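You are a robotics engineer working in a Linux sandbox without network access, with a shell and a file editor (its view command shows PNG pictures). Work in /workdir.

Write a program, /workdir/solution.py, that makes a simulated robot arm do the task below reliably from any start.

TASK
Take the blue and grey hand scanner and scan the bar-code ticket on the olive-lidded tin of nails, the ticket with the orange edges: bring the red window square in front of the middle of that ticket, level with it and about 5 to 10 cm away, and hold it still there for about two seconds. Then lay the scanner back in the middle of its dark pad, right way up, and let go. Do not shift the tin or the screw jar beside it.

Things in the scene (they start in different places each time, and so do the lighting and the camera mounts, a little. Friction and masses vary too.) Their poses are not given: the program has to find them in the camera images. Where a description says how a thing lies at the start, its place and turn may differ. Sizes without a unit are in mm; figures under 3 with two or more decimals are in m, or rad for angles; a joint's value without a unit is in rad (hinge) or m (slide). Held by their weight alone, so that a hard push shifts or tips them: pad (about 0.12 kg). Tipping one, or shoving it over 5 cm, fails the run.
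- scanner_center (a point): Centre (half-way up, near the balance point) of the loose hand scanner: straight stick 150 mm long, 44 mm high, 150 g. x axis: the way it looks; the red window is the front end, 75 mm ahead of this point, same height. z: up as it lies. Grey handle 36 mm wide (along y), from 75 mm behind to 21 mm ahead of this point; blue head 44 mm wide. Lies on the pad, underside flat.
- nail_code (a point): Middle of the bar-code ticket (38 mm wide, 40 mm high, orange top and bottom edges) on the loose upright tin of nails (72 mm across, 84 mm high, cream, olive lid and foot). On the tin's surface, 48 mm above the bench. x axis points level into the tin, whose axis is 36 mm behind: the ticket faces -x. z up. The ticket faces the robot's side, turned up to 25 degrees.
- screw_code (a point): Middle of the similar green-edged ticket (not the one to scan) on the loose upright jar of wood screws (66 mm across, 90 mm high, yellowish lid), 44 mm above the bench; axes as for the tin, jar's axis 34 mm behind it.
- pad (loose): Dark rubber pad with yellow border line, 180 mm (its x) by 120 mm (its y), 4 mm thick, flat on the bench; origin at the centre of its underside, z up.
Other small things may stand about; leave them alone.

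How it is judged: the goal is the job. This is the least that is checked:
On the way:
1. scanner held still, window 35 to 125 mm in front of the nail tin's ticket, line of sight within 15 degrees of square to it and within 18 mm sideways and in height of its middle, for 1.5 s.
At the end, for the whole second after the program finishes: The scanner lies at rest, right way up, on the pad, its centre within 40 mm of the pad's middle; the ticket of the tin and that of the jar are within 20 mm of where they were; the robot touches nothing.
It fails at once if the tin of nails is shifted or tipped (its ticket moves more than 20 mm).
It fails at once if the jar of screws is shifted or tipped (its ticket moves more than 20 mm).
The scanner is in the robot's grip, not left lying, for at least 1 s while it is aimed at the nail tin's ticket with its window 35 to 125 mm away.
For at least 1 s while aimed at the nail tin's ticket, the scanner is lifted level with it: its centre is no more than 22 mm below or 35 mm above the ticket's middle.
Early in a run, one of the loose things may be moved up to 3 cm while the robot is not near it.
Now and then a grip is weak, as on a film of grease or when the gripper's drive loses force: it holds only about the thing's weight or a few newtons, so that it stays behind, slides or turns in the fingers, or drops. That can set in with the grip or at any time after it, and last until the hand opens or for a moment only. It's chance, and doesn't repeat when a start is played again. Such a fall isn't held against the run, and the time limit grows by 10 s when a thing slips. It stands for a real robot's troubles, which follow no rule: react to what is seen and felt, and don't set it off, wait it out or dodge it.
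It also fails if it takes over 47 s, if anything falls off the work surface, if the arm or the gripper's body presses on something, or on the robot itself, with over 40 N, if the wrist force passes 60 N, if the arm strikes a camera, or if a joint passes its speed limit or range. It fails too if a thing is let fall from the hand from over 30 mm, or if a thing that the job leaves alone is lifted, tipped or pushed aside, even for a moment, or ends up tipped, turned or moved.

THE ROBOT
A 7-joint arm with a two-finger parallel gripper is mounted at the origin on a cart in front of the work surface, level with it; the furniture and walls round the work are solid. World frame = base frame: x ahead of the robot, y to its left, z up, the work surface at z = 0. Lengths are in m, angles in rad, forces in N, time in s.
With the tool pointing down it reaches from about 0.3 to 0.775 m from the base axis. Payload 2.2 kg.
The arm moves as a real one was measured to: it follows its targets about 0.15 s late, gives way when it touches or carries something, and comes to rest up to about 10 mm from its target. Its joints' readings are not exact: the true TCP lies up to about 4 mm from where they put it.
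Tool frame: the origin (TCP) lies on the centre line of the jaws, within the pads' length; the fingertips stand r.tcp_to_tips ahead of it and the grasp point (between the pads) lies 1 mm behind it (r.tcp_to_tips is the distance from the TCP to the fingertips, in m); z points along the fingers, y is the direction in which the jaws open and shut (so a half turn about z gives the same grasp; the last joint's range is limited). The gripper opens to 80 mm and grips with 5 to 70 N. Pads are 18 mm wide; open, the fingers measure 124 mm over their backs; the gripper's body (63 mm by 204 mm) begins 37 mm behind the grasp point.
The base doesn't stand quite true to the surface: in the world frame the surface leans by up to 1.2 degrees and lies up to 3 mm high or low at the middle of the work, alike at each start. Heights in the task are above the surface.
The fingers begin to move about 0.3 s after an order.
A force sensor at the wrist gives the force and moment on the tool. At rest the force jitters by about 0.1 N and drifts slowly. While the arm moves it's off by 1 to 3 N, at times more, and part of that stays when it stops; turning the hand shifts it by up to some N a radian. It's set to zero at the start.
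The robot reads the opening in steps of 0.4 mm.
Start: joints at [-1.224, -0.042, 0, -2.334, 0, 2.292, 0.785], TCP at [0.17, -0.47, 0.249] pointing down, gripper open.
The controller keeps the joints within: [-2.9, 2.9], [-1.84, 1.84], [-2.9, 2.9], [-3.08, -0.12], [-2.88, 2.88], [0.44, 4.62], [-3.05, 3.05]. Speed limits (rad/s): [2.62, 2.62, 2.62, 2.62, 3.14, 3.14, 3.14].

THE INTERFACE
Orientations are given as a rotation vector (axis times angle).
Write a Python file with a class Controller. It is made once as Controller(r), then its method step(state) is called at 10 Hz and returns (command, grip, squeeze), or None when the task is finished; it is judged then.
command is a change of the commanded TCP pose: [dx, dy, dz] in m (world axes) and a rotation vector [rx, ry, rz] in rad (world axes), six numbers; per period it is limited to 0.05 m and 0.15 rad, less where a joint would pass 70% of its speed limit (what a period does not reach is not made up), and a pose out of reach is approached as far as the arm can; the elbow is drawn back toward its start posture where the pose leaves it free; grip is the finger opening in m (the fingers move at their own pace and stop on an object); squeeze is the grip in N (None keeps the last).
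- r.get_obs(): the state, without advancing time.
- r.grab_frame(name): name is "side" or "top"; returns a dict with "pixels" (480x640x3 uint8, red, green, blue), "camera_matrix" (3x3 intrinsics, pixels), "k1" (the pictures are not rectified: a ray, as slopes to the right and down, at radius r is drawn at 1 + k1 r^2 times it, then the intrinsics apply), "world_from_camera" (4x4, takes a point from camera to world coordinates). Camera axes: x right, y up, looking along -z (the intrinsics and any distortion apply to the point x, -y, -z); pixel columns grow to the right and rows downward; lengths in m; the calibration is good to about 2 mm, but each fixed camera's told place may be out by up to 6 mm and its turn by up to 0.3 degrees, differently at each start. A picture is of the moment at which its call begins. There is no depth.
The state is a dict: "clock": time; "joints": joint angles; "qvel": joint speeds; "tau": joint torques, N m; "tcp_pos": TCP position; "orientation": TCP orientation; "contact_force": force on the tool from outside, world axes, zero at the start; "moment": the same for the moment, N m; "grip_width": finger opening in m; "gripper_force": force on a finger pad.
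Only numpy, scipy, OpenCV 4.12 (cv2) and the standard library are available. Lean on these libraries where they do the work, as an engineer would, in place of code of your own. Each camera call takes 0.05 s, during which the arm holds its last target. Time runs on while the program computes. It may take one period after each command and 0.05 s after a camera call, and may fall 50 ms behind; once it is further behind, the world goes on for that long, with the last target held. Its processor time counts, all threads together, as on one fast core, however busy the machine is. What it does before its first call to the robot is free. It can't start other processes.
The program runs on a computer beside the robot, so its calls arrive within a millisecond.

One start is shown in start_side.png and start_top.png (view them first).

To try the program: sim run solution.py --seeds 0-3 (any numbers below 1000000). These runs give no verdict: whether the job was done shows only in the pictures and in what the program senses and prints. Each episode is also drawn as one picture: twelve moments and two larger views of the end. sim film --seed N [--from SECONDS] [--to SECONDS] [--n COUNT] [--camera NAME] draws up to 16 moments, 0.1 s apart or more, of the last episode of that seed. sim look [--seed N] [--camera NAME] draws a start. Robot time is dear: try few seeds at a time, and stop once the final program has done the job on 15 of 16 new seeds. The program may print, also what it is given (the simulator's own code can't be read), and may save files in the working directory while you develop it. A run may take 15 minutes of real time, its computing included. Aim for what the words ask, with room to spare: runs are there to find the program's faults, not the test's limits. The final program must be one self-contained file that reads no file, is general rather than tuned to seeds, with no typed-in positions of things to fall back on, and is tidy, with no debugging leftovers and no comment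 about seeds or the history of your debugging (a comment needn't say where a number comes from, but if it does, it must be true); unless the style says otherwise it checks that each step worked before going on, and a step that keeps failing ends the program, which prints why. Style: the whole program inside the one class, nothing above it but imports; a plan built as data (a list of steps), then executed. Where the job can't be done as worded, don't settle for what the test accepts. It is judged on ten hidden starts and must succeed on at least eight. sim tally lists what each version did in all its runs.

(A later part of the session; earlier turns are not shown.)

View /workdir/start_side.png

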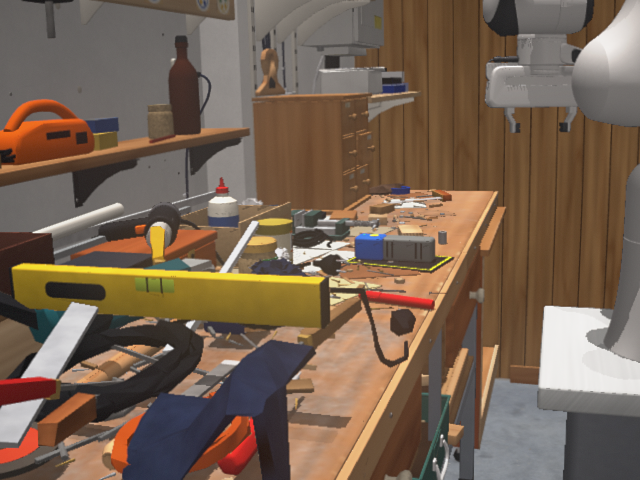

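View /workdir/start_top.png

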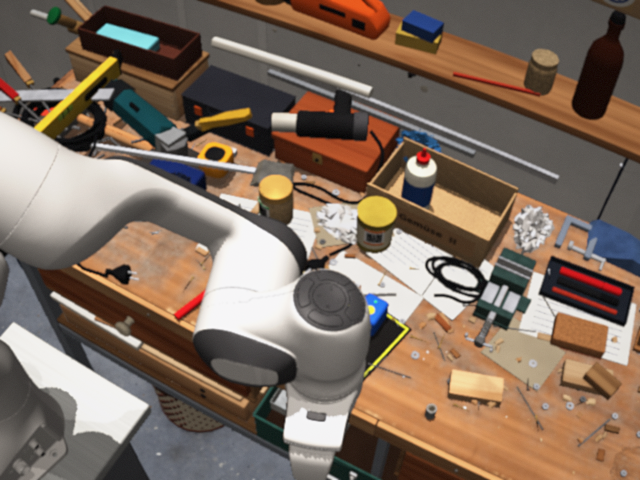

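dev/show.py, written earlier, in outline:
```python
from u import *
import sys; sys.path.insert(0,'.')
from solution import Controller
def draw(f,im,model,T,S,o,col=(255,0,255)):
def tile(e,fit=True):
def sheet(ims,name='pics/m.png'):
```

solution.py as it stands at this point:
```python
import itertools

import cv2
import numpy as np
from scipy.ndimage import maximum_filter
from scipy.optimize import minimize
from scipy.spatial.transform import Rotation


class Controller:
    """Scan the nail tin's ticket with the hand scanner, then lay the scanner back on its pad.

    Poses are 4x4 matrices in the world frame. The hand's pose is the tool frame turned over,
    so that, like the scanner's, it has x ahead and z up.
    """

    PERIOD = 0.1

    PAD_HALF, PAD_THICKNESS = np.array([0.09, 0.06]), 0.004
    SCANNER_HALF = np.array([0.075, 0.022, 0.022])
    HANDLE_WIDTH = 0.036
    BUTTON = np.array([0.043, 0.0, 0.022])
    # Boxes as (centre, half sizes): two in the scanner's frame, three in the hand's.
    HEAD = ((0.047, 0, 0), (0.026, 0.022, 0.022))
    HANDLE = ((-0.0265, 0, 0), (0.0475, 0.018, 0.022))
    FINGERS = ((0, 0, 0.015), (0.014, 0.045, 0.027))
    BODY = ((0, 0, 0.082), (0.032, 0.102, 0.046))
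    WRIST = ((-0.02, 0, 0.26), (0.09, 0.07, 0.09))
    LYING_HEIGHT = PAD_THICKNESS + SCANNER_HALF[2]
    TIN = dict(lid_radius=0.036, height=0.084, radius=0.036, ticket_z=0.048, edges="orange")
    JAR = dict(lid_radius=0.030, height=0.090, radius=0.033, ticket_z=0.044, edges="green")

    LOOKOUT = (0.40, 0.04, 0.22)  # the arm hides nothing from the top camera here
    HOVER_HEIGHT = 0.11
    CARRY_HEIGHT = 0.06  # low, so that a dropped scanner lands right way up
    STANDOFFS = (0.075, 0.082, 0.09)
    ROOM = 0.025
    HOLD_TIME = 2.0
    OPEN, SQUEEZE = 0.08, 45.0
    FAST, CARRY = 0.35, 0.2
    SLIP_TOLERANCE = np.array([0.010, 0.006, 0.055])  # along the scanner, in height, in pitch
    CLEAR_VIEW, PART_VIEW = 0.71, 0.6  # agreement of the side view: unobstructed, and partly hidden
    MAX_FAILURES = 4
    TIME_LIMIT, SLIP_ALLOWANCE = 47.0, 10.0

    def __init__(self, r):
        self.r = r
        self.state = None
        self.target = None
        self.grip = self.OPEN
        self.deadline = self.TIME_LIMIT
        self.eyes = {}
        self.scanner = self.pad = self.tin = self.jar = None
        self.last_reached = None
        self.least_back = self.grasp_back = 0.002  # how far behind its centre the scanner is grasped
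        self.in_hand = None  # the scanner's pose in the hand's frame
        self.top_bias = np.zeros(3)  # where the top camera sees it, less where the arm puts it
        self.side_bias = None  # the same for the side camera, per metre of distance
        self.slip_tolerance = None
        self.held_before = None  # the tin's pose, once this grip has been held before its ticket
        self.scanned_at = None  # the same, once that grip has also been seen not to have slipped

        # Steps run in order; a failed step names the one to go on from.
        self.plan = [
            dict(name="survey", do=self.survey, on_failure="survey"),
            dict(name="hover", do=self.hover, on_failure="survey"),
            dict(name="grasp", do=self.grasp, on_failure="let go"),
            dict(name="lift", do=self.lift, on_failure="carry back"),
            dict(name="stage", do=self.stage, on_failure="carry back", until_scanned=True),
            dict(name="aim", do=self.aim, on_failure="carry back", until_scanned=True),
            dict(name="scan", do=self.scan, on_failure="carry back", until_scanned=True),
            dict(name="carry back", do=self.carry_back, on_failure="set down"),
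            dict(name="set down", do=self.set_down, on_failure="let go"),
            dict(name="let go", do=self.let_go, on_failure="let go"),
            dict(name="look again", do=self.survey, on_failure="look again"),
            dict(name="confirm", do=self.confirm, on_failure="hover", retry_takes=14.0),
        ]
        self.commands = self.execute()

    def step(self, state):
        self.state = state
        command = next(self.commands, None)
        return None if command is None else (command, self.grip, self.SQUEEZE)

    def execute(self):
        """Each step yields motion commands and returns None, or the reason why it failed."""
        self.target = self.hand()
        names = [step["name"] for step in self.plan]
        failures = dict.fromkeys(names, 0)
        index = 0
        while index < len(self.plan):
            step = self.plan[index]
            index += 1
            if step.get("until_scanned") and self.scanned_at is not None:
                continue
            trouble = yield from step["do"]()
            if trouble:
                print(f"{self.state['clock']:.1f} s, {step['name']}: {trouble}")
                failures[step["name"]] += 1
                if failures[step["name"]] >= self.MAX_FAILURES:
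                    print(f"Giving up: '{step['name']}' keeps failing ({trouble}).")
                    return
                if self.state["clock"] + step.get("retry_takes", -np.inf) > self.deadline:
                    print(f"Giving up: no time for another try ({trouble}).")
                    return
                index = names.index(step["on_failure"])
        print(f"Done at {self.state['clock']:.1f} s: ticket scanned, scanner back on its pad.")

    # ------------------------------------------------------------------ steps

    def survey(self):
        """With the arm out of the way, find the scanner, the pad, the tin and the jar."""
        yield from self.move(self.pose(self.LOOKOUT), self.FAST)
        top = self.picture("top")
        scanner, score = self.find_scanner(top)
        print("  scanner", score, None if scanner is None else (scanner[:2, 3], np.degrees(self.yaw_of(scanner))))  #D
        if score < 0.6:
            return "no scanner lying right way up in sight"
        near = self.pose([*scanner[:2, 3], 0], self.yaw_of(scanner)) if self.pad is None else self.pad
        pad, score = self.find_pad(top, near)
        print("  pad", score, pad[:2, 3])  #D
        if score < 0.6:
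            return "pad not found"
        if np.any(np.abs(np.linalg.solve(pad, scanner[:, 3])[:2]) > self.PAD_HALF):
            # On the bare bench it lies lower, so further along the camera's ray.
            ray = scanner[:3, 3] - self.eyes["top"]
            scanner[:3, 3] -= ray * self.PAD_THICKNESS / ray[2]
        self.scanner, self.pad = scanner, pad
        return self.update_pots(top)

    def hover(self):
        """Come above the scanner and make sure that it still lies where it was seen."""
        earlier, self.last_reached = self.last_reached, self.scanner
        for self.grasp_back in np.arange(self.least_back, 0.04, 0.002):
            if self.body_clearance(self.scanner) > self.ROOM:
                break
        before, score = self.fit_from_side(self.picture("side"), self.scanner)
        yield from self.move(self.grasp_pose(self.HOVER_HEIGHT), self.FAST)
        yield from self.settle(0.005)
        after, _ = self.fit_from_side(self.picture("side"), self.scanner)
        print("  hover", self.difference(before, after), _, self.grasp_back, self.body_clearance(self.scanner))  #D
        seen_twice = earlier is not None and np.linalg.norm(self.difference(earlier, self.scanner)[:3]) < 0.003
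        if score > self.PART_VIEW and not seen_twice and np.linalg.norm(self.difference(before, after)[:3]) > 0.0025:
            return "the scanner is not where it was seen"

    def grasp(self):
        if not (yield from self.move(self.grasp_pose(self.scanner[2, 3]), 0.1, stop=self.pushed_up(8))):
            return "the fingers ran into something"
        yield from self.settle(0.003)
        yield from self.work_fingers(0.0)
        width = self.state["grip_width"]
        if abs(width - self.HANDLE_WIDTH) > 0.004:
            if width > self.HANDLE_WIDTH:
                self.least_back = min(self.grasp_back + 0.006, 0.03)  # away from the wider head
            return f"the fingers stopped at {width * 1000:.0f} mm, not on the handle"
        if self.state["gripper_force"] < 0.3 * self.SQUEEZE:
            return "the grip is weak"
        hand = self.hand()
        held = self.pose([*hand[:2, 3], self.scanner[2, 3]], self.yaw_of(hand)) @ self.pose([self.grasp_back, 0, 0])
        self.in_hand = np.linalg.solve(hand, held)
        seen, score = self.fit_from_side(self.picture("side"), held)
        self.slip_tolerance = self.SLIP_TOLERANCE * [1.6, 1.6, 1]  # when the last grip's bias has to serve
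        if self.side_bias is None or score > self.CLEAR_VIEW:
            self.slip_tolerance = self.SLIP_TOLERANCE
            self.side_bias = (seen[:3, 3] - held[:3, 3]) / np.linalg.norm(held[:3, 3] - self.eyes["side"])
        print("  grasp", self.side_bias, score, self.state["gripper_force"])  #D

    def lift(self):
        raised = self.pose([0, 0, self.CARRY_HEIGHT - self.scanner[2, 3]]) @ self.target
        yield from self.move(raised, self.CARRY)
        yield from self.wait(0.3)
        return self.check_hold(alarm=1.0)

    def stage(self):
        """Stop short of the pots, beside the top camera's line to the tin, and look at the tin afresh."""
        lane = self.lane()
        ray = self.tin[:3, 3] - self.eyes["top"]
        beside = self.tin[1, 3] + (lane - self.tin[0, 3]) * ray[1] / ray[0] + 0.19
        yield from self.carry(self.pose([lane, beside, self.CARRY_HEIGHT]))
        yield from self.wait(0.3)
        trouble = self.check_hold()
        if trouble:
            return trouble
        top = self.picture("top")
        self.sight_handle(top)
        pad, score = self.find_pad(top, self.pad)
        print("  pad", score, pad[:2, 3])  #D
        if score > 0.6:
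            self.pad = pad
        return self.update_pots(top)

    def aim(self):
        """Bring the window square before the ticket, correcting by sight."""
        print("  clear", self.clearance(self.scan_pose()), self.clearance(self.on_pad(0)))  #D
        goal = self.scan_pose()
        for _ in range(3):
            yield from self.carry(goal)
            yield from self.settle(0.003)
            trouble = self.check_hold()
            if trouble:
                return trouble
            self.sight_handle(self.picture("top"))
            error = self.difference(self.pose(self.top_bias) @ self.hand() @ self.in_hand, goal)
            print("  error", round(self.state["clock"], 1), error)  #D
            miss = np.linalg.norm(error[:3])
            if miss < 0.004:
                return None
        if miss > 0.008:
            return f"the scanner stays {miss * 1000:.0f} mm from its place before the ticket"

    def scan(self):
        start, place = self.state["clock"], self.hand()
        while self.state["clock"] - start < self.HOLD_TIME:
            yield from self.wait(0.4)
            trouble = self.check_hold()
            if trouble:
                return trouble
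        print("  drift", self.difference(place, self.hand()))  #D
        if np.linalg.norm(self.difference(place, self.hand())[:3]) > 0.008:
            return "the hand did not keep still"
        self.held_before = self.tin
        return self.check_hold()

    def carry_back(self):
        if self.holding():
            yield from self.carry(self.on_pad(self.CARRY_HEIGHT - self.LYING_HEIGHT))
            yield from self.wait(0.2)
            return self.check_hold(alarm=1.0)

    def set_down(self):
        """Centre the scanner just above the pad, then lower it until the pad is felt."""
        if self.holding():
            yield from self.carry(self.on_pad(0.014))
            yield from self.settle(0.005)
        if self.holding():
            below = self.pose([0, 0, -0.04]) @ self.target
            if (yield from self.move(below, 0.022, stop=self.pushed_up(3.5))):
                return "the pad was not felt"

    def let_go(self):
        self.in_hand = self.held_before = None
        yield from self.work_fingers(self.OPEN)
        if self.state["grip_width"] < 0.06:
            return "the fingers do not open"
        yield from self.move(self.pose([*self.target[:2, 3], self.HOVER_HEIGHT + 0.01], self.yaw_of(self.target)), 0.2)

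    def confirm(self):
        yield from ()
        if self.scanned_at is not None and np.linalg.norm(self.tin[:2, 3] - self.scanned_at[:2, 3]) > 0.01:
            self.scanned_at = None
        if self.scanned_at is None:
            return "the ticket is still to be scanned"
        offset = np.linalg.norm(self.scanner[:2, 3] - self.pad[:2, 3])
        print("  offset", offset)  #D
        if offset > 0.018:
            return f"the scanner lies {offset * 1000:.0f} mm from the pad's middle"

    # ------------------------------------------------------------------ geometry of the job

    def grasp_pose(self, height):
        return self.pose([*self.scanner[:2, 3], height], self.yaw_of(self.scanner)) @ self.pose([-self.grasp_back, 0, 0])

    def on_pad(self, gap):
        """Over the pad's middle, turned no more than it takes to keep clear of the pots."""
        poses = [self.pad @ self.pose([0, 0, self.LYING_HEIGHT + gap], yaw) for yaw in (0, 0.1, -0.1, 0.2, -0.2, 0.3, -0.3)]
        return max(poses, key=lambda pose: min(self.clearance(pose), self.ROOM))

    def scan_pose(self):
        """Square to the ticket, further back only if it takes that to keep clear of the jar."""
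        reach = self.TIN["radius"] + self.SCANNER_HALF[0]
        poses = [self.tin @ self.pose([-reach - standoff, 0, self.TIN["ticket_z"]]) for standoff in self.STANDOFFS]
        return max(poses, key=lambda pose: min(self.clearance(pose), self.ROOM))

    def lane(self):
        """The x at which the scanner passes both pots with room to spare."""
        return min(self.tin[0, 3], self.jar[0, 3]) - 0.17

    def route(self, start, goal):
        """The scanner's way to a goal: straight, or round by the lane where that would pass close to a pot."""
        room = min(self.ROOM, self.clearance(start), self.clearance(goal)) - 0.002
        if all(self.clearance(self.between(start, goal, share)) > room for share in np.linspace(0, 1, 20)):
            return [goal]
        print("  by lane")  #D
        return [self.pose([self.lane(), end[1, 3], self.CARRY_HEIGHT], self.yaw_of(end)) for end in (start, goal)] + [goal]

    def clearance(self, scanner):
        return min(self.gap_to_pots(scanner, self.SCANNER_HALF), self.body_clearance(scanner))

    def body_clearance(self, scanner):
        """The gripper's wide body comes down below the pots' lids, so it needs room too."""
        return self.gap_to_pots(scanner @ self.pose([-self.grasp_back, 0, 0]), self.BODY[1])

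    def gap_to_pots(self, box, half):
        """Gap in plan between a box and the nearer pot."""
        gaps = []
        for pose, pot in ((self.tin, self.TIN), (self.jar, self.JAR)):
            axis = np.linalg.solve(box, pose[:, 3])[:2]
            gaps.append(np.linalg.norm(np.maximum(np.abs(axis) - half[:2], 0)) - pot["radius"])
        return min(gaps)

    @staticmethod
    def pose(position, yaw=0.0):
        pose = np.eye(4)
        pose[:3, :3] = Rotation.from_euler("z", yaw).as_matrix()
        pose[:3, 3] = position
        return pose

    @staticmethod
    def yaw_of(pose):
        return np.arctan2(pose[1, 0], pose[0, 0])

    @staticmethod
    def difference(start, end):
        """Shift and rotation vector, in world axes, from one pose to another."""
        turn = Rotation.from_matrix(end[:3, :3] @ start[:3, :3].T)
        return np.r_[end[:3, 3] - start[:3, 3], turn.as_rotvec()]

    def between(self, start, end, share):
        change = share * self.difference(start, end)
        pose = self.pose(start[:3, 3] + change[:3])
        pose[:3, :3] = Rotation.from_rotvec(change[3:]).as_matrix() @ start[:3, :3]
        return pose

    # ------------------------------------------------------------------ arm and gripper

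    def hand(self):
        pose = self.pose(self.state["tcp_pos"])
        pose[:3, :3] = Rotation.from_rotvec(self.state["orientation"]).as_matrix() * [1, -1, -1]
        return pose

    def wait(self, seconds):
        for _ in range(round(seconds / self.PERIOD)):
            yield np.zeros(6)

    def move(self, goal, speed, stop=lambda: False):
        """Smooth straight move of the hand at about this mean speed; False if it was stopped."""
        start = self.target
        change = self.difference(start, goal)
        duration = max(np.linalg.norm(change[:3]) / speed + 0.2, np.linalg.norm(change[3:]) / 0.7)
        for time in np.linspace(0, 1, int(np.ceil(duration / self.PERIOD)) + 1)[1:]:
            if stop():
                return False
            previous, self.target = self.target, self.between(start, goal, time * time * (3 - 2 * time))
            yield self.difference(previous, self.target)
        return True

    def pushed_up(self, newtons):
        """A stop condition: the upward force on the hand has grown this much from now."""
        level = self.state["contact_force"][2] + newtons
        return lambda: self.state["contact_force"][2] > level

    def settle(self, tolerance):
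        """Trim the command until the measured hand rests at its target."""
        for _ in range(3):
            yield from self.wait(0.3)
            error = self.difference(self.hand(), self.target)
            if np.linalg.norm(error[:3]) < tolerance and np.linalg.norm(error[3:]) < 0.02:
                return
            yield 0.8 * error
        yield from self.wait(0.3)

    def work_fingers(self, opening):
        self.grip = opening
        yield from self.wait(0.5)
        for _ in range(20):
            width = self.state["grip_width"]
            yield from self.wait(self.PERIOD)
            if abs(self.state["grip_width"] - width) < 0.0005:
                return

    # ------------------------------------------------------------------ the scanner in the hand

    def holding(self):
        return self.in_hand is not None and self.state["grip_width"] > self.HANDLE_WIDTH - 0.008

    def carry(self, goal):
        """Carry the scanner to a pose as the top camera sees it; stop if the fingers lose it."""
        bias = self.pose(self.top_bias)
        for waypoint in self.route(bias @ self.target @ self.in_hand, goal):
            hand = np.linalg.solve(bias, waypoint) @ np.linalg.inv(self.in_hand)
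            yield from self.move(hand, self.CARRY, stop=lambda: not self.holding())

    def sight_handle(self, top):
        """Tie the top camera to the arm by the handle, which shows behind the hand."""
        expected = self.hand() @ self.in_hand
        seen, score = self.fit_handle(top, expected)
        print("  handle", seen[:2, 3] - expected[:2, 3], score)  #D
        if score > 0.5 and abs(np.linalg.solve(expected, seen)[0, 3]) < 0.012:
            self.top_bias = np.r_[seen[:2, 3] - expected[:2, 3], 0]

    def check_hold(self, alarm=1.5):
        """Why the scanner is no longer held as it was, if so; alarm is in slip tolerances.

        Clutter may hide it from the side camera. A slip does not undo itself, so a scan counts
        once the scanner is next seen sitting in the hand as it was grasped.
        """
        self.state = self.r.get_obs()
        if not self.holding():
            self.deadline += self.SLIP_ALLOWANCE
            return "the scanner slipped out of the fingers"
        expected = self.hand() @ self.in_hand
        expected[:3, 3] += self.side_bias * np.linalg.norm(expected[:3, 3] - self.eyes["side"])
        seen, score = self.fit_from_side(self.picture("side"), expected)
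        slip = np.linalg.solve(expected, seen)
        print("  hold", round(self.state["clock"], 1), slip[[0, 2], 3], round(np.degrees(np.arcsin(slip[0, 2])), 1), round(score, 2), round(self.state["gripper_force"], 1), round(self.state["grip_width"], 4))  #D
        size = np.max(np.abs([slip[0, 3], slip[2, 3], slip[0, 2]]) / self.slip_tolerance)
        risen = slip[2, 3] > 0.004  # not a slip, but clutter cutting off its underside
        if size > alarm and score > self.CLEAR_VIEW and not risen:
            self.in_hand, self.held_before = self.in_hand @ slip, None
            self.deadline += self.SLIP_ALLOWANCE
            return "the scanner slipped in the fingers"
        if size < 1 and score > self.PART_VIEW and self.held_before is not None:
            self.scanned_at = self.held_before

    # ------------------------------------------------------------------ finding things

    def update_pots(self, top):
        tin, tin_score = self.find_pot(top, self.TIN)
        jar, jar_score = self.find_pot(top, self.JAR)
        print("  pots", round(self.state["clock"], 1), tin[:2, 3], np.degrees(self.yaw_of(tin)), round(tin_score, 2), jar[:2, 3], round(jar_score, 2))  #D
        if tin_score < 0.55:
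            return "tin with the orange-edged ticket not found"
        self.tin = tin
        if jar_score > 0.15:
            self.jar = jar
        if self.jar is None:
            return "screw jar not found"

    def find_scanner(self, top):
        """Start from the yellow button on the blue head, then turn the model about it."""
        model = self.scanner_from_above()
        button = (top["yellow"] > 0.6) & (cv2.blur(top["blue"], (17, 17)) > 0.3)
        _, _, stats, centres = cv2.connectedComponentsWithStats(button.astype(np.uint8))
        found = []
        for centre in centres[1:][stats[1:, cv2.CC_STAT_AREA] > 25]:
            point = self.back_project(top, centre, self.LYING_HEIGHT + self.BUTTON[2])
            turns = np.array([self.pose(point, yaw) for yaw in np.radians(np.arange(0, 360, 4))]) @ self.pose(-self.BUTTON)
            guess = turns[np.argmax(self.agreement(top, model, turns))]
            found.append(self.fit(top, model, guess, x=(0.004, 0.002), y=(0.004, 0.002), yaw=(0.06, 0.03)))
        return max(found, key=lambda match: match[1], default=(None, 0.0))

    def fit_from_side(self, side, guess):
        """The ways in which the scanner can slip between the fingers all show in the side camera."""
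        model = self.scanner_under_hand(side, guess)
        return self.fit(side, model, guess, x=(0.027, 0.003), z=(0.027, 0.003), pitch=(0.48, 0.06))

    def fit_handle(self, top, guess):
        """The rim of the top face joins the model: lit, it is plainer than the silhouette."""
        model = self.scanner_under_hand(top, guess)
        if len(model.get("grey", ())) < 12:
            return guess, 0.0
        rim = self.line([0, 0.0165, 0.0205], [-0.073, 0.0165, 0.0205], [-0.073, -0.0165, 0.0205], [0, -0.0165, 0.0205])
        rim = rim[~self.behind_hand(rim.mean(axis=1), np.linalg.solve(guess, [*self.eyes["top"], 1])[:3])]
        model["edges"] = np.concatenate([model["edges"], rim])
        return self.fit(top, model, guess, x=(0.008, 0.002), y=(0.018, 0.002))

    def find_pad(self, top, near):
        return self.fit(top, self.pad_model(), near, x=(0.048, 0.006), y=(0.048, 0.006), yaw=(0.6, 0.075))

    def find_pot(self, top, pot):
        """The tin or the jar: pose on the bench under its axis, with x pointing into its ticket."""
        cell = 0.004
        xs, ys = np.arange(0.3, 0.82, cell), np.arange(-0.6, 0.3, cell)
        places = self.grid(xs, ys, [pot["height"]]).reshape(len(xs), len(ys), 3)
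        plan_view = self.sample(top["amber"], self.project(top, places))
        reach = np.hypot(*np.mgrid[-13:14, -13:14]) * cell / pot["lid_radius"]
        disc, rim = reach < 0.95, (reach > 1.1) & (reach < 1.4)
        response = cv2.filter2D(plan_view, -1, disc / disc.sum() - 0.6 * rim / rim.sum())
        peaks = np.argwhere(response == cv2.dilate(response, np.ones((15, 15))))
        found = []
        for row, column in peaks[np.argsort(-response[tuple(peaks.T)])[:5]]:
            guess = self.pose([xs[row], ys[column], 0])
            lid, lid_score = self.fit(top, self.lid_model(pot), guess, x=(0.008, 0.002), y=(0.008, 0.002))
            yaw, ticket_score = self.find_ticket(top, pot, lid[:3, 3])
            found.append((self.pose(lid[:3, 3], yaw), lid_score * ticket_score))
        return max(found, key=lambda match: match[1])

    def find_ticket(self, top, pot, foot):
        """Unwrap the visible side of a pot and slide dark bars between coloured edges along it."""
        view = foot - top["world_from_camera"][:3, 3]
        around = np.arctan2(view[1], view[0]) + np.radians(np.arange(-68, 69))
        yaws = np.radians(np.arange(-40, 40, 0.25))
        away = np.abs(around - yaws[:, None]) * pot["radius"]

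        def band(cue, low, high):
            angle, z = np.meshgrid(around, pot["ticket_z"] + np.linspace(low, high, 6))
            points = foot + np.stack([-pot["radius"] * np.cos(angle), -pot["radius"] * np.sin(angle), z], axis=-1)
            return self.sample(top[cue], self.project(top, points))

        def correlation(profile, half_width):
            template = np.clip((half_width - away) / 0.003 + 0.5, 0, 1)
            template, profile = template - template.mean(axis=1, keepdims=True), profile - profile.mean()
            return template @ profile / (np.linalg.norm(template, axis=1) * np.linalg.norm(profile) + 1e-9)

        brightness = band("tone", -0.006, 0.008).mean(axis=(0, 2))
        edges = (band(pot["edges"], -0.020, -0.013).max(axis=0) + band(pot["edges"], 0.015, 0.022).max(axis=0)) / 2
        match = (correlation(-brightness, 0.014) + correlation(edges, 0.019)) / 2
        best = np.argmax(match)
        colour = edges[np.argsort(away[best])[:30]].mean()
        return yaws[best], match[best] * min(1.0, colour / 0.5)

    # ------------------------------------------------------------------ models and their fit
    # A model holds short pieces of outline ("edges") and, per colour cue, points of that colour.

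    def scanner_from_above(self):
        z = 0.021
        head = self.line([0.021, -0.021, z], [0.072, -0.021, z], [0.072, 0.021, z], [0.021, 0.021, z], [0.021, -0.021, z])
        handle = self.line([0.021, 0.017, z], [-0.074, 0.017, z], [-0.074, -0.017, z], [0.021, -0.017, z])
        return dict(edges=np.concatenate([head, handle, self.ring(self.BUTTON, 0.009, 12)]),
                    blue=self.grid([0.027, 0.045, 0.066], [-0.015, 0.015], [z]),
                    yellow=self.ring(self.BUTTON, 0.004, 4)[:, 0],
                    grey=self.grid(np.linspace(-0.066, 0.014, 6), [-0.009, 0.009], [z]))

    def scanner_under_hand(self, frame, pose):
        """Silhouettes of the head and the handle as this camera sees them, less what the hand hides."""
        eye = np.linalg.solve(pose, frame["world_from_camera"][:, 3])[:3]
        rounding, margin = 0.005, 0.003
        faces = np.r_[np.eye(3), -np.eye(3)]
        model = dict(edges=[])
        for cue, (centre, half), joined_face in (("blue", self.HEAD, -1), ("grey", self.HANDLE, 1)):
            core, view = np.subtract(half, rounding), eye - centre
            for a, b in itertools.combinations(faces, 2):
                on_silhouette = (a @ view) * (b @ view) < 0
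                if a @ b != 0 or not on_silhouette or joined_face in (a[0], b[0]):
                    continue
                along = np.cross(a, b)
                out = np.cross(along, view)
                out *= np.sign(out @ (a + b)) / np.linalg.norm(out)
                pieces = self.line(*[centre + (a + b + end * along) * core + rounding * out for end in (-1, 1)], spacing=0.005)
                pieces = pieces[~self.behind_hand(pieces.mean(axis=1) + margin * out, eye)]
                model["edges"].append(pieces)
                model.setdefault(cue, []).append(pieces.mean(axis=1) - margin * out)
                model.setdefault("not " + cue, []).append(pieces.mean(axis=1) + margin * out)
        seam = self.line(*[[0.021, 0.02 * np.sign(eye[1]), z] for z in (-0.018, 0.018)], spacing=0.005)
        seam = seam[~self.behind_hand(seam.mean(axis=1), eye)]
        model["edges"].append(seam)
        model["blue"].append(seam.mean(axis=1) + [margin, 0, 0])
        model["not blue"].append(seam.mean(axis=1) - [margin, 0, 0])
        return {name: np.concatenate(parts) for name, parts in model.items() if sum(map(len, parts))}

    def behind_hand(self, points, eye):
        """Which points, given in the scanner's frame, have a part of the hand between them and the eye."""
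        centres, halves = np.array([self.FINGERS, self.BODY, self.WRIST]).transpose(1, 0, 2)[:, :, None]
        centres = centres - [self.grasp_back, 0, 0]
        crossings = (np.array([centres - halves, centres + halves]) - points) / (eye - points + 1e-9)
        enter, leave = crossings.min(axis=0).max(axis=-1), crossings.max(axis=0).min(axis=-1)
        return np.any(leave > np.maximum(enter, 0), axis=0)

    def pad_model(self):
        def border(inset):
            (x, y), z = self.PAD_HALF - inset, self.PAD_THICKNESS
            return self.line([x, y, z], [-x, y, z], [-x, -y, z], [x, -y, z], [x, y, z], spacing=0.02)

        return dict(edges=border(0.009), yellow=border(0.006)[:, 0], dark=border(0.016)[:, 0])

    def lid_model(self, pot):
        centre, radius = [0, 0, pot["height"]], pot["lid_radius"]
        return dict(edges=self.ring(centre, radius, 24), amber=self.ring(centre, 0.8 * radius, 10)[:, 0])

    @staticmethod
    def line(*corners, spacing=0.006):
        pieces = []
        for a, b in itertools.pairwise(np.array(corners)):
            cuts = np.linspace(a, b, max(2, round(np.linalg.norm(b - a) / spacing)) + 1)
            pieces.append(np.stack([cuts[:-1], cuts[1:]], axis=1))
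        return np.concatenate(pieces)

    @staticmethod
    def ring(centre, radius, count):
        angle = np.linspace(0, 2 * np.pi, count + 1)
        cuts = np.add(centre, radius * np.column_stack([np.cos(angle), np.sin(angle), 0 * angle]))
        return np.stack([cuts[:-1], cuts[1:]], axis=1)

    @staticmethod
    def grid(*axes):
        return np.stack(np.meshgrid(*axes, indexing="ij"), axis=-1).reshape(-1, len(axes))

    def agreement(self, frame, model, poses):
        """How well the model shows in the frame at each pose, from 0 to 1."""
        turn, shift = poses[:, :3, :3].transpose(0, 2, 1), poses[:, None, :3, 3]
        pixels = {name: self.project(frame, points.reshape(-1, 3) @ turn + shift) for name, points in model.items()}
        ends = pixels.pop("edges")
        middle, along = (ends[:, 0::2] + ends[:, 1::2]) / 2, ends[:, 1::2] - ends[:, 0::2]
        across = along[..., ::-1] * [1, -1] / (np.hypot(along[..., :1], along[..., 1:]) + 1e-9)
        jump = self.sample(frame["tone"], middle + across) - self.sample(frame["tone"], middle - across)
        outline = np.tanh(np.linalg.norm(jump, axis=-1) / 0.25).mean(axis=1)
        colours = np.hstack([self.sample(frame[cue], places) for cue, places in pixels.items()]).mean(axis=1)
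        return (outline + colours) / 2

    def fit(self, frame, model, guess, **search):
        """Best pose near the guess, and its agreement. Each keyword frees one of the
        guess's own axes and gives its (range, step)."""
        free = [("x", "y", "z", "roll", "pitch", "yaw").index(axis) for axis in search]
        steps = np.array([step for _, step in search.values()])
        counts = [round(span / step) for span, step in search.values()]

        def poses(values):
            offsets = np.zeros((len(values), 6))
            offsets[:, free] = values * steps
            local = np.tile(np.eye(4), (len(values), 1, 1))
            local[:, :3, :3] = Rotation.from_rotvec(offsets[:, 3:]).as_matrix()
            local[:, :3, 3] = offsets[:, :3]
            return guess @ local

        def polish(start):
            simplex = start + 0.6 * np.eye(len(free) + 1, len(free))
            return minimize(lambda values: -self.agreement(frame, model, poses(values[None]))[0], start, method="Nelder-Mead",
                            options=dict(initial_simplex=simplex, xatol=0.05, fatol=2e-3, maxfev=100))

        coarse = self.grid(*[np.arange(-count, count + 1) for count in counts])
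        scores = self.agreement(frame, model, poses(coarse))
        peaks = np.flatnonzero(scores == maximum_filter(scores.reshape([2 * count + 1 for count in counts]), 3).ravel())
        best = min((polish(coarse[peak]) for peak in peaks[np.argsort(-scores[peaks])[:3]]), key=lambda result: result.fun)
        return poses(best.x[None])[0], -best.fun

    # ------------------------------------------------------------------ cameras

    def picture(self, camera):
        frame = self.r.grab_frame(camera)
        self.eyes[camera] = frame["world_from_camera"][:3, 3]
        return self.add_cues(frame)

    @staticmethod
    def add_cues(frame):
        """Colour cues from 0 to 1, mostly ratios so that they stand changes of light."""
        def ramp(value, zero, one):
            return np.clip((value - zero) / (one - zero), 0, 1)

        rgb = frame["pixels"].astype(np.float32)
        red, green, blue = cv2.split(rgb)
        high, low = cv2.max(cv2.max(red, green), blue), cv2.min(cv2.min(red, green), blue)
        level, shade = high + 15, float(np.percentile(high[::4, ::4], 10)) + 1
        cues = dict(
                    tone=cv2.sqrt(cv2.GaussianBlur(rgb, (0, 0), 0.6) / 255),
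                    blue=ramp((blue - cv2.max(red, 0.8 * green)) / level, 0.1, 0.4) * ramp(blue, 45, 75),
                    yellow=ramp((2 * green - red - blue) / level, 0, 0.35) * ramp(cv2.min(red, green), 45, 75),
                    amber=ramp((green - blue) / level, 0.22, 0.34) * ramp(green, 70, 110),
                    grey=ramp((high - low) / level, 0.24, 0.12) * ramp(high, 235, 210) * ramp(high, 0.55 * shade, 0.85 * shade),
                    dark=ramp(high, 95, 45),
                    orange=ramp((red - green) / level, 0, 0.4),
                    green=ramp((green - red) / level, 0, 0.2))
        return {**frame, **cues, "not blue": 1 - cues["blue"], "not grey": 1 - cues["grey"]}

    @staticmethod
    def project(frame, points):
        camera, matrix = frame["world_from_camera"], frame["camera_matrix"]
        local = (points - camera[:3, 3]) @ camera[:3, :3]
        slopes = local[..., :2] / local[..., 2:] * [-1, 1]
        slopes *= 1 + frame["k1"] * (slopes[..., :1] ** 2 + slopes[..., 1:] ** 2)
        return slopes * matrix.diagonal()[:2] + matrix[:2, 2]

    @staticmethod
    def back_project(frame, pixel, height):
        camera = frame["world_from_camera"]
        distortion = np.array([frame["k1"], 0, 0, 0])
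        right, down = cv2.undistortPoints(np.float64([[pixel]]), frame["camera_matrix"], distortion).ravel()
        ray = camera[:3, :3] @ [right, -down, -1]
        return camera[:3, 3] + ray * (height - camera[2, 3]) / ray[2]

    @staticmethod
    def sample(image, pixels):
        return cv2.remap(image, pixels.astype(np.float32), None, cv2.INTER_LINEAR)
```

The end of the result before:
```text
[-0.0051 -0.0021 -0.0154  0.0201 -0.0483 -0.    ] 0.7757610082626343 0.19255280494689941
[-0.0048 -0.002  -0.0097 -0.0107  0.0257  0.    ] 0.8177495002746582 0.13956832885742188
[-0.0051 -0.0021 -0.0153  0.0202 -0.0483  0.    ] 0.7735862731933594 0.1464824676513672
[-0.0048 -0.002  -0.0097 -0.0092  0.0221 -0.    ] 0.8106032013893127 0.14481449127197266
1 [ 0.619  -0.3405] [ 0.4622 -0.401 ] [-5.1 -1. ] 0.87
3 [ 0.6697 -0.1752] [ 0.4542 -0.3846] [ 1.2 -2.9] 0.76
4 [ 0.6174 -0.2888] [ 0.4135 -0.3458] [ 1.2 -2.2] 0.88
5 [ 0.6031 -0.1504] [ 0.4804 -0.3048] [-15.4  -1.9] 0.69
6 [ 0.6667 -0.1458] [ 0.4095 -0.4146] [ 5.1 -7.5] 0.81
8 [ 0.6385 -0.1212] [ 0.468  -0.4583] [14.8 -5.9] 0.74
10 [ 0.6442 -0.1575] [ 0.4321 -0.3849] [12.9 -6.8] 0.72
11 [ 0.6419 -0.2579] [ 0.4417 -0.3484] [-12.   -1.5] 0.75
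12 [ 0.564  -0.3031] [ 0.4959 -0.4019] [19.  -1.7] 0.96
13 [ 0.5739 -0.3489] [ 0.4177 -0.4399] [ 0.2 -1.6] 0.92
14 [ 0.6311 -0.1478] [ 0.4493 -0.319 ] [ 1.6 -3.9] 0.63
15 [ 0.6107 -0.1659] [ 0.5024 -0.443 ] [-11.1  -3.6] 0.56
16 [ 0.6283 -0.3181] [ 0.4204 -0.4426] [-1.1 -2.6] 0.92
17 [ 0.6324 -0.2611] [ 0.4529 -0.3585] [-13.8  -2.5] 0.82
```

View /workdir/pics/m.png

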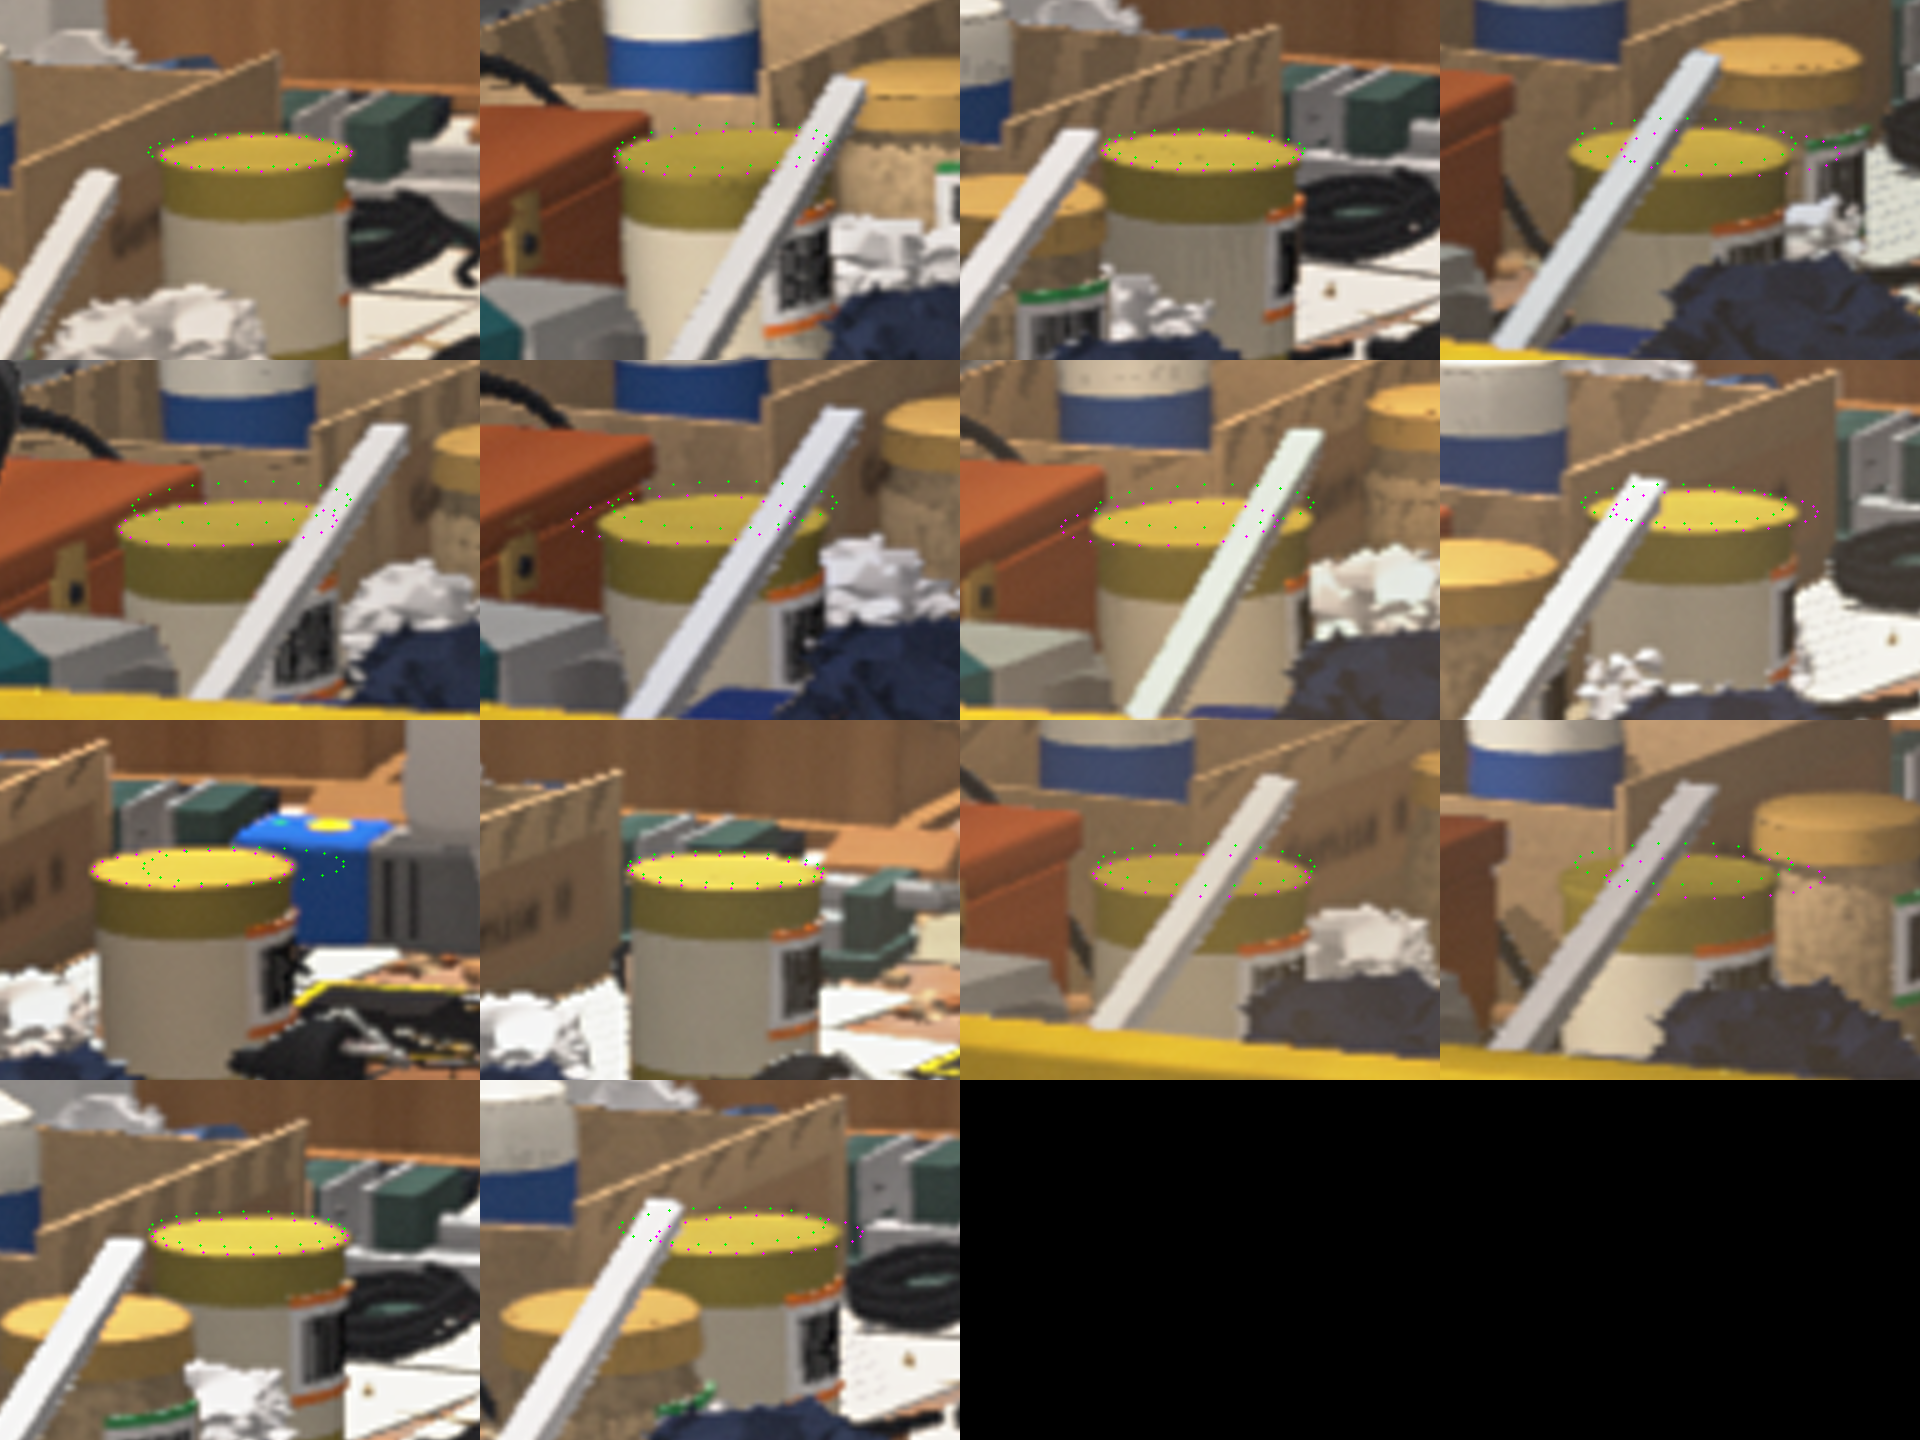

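```bash
cd /workdir; python3 - <<'E'
s=open('solution.py').read()
def rep(a,b):
    global s
    assert s.count(a)==1,a
    s=s.replace(a,b)
rep('''    def fit_from_side(self, side, guess):
        """The ways in which the scanner can slip between the fingers all show in the side camera."""
        model = self.scanner_under_hand(side, guess)
        return self.fit(side, model, guess, x=(0.027, 0.003), z=(0.027, 0.003), pitch=(0.48, 0.06))
''','''    def fit_lying(self, side, guess):
        return self.fit(side, self.scanner_under_hand(side, guess), guess, x=(0.028, 0.002), z=(0.021, 0.0015))

    def fit_held(self, side, guess):
        """The ways in which the scanner can slip between the fingers all show in the side camera."""
        model = self.scanner_under_hand(side, guess)
        return self.fit(side, model, guess, x=(0.021, 0.003), z=(0.0275, 0.0025), pitch=(0.48, 0.06))
''')
rep('before, score = self.fit_from_side','before, score = self.fit_lying')
rep('after, _ = self.fit_from_side','after, _ = self.fit_lying')
rep('self.fit_from_side(self.picture("side"), held)','self.fit_lying(self.picture("side"), held)')
rep('self.fit_from_side(self.picture("side"), expected)','self.fit_held(self.picture("side"), expected)')
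rep('''        size = np.max(np.abs([slip[0, 3], slip[2, 3], slip[0, 2]]) / self.slip_tolerance)
''','''        slip[0, 3] = 0  # its weight sinks or turns it, but does not slide it lengthwise
        size = np.max(np.abs([slip[2, 3], slip[0, 2]]) / self.slip_tolerance)
''')
rep("np.array([0.010, 0.006, 0.055])  # along the scanner, in height, in pitch","np.array([0.006, 0.055])  # in height, in pitch")
rep("[1.6, 1.6, 1]","[1.6, 1]")
open('solution.py','w').write(s)
E
sed -i 's/fit_from_side/fit_held/' dev/show.py
cat > dev/t7.py <<'E'
from show import *
for i in map(int,sys.argv[1:]):
    rec,log=load(i); out=[]
    for e in rec:
        if e['cam']!='side': continue
        w=e['who']
        if not(w.startswith(('hover','grasp')) or w.endswith(('lift','carry_back'))): continue
        f=v.add_cues(e['f'])
        if w.startswith('hover'): T=e['scanner']; v.grasp_back=.036 if i==12 else .002; s,sc=v.fit_lying(f,T)
        elif w.startswith('grasp'): inh=e['in_hand']; T=e['hand']@inh; v.grasp_back=inh[0,3]; s,sc=v.fit_lying(f,T); b=s[:3,3]-T[:3,3]
        else: T=v.pose(b)@e['hand']@inh; s,sc=v.fit_held(f,T)
        d=np.linalg.solve(T,s); out.append('%s %.1f %.1f %.1f (%.2f)'%(w.split('<')[-1 if 'check' in w else 0][:5],d[0,3]*1e3,d[2,3]*1e3,np.degrees(d[0,2]),sc))
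    print(i,' | '.join(out))
E
python3 dev/t7.py 1 3 4 5 6 8 10 11 12 13 14 15 16 17 18 19 20
```

```text
1 hover 3.8 2.6 0.0 (0.80) | hover 3.7 2.0 0.0 (0.84) | grasp 7.4 -0.2 -0.0 (0.84) | lift 0.4 1.3 -0.8 (0.85) | carry 0.9 0.6 -0.8 (0.86)
3 grasp 1.8 -8.9 0.0 (0.85) | lift -0.2 0.8 -0.4 (0.80) | carry 0.2 0.1 -0.0 (0.80)
4 grasp 2.0 5.1 0.0 (0.88) | lift -0.1 0.9 0.0 (0.89) | carry -0.9 0.9 -0.3 (0.85)
5 grasp 13.7 -8.7 0.0 (0.73) | lift -0.6 1.3 0.1 (0.81) | carry -0.5 1.8 0.4 (0.85)
6 grasp -5.1 -9.6 0.0 (0.81) | lift -1.6 -11.1 1.0 (0.81) | carry -1.1 -11.5 1.9 (0.79) | grasp -4.8 -9.3 0.0 (0.80) | lift 0.5 0.7 0.1 (0.84) | carry 0.1 0.9 0.3 (0.82)
8 grasp -2.5 2.3 0.0 (0.79) | lift 1.8 0.2 -1.1 (0.84) | carry 1.2 0.1 -1.0 (0.84)
10 grasp -1.7 7.2 0.0 (0.79) | lift 0.7 0.3 -0.9 (0.79) | carry 0.5 -0.0 -0.5 (0.84)
11 grasp 5.8 -14.1 0.0 (0.74) | lift 1.4 0.3 -0.3 (0.85) | carry 0.8 0.5 -0.6 (0.88)
12 hover -13.5 -5.8 0.0 (0.63) | hover 3.6 -1.8 0.0 (0.64) | grasp 3.6 -1.8 0.0 (0.64) | lift 1.4 1.6 -0.5 (0.78) | carry 0.8 -7.8 10.7 (0.87) | hover 5.0 -0.7 0.0 (0.66) | hover 5.0 -0.9 0.0 (0.67) | grasp 4.7 -0.8 0.0 (0.67) | lift 0.1 0.3 -0.1 (0.78) | carry 0.0 -0.3 0.4 (0.86)
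13 hover 1.5 2.5 0.0 (0.68) | hover 1.5 1.5 0.0 (0.73) | grasp 2.8 0.7 0.0 (0.75) | lift -0.2 -0.8 2.8 (0.80) | carry 0.7 -1.0 2.4 (0.85)
14 hover 3.7 -6.3 0.0 (0.67) | hover 3.7 -6.4 0.0 (0.67) | grasp 5.6 -6.9 0.0 (0.66) | lift 1.5 0.4 -0.0 (0.79) | carry 0.7 -0.1 0.1 (0.76)
15 hover 20.7 3.8 0.0 (0.74) | hover 20.7 3.6 0.0 (0.74) | grasp 21.6 3.2 0.0 (0.75) | lift 0.2 -0.3 -0.3 (0.77) | carry -0.4 0.4 -0.3 (0.79)
16 hover 5.1 2.6 0.0 (0.78) | hover 5.0 1.7 0.0 (0.83) | grasp 7.1 0.5 0.0 (0.83) | lift 0.9 0.9 -0.9 (0.90) | carry 1.7 0.7 -1.1 (0.88)
17 hover -7.0 2.6 0.0 (0.80) | hover -6.9 2.1 0.0 (0.83) | grasp -3.4 -0.0 0.0 (0.82) | lift 0.0 0.5 -0.1 (0.89) | carry 0.9 0.4 -0.3 (0.87)
18 hover -5.5 -9.4 0.0 (0.72) | hover -5.2 -9.7 0.0 (0.80) | hover -4.9 -9.4 0.0 (0.72) | hover -5.0 -9.8 0.0 (0.80) | grasp -5.9 -9.6 0.0 (0.80) | lift 0.8 0.5 0.6 (0.82) | hover 0.8 -14.0 0.0 (0.54) | hover 0.5 -14.2 0.0 (0.54) | hover 0.7 -14.0 0.0 (0.54) | hover 0.7 -14.0 0.0 (0.54) | grasp -0.0 -13.5 0.0 (0.53) | lift 1.1 1.5 -1.3 (0.74) | carry 0.8 -0.1 -0.0 (0.82)
19 hover 3.8 2.6 0.0 (0.80) | hover 3.7 2.1 0.0 (0.84) | grasp 7.6 -0.2 0.0 (0.85) | lift 0.4 1.4 -0.8 (0.85) | hover 5.3 0.1 0.0 (0.78) | hover 4.6 0.6 0.0 (0.74) | grasp 6.4 -0.8 0.0 (0.74) | lift 0.1 -1.4 0.3 (0.78) | carry 0.4 -1.9 -0.2 (0.83)
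20 hover 20.7 3.8 0.0 (0.74) | hover 20.8 3.7 0.0 (0.74) | grasp 21.5 3.3 0.0 (0.75) | lift -3.7 -11.4 0.8 (0.77) | carry -3.8 -11.8 0.6 (0.79) | hover 21.1 4.1 0.0 (0.75) | hover 21.0 4.1 0.0 (0.75) | grasp 21.7 3.1 0.0 (0.73) | lift -0.2 -0.3 0.1 (0.80) | carry -0.6 0.1 -0.2 (0.79)
```

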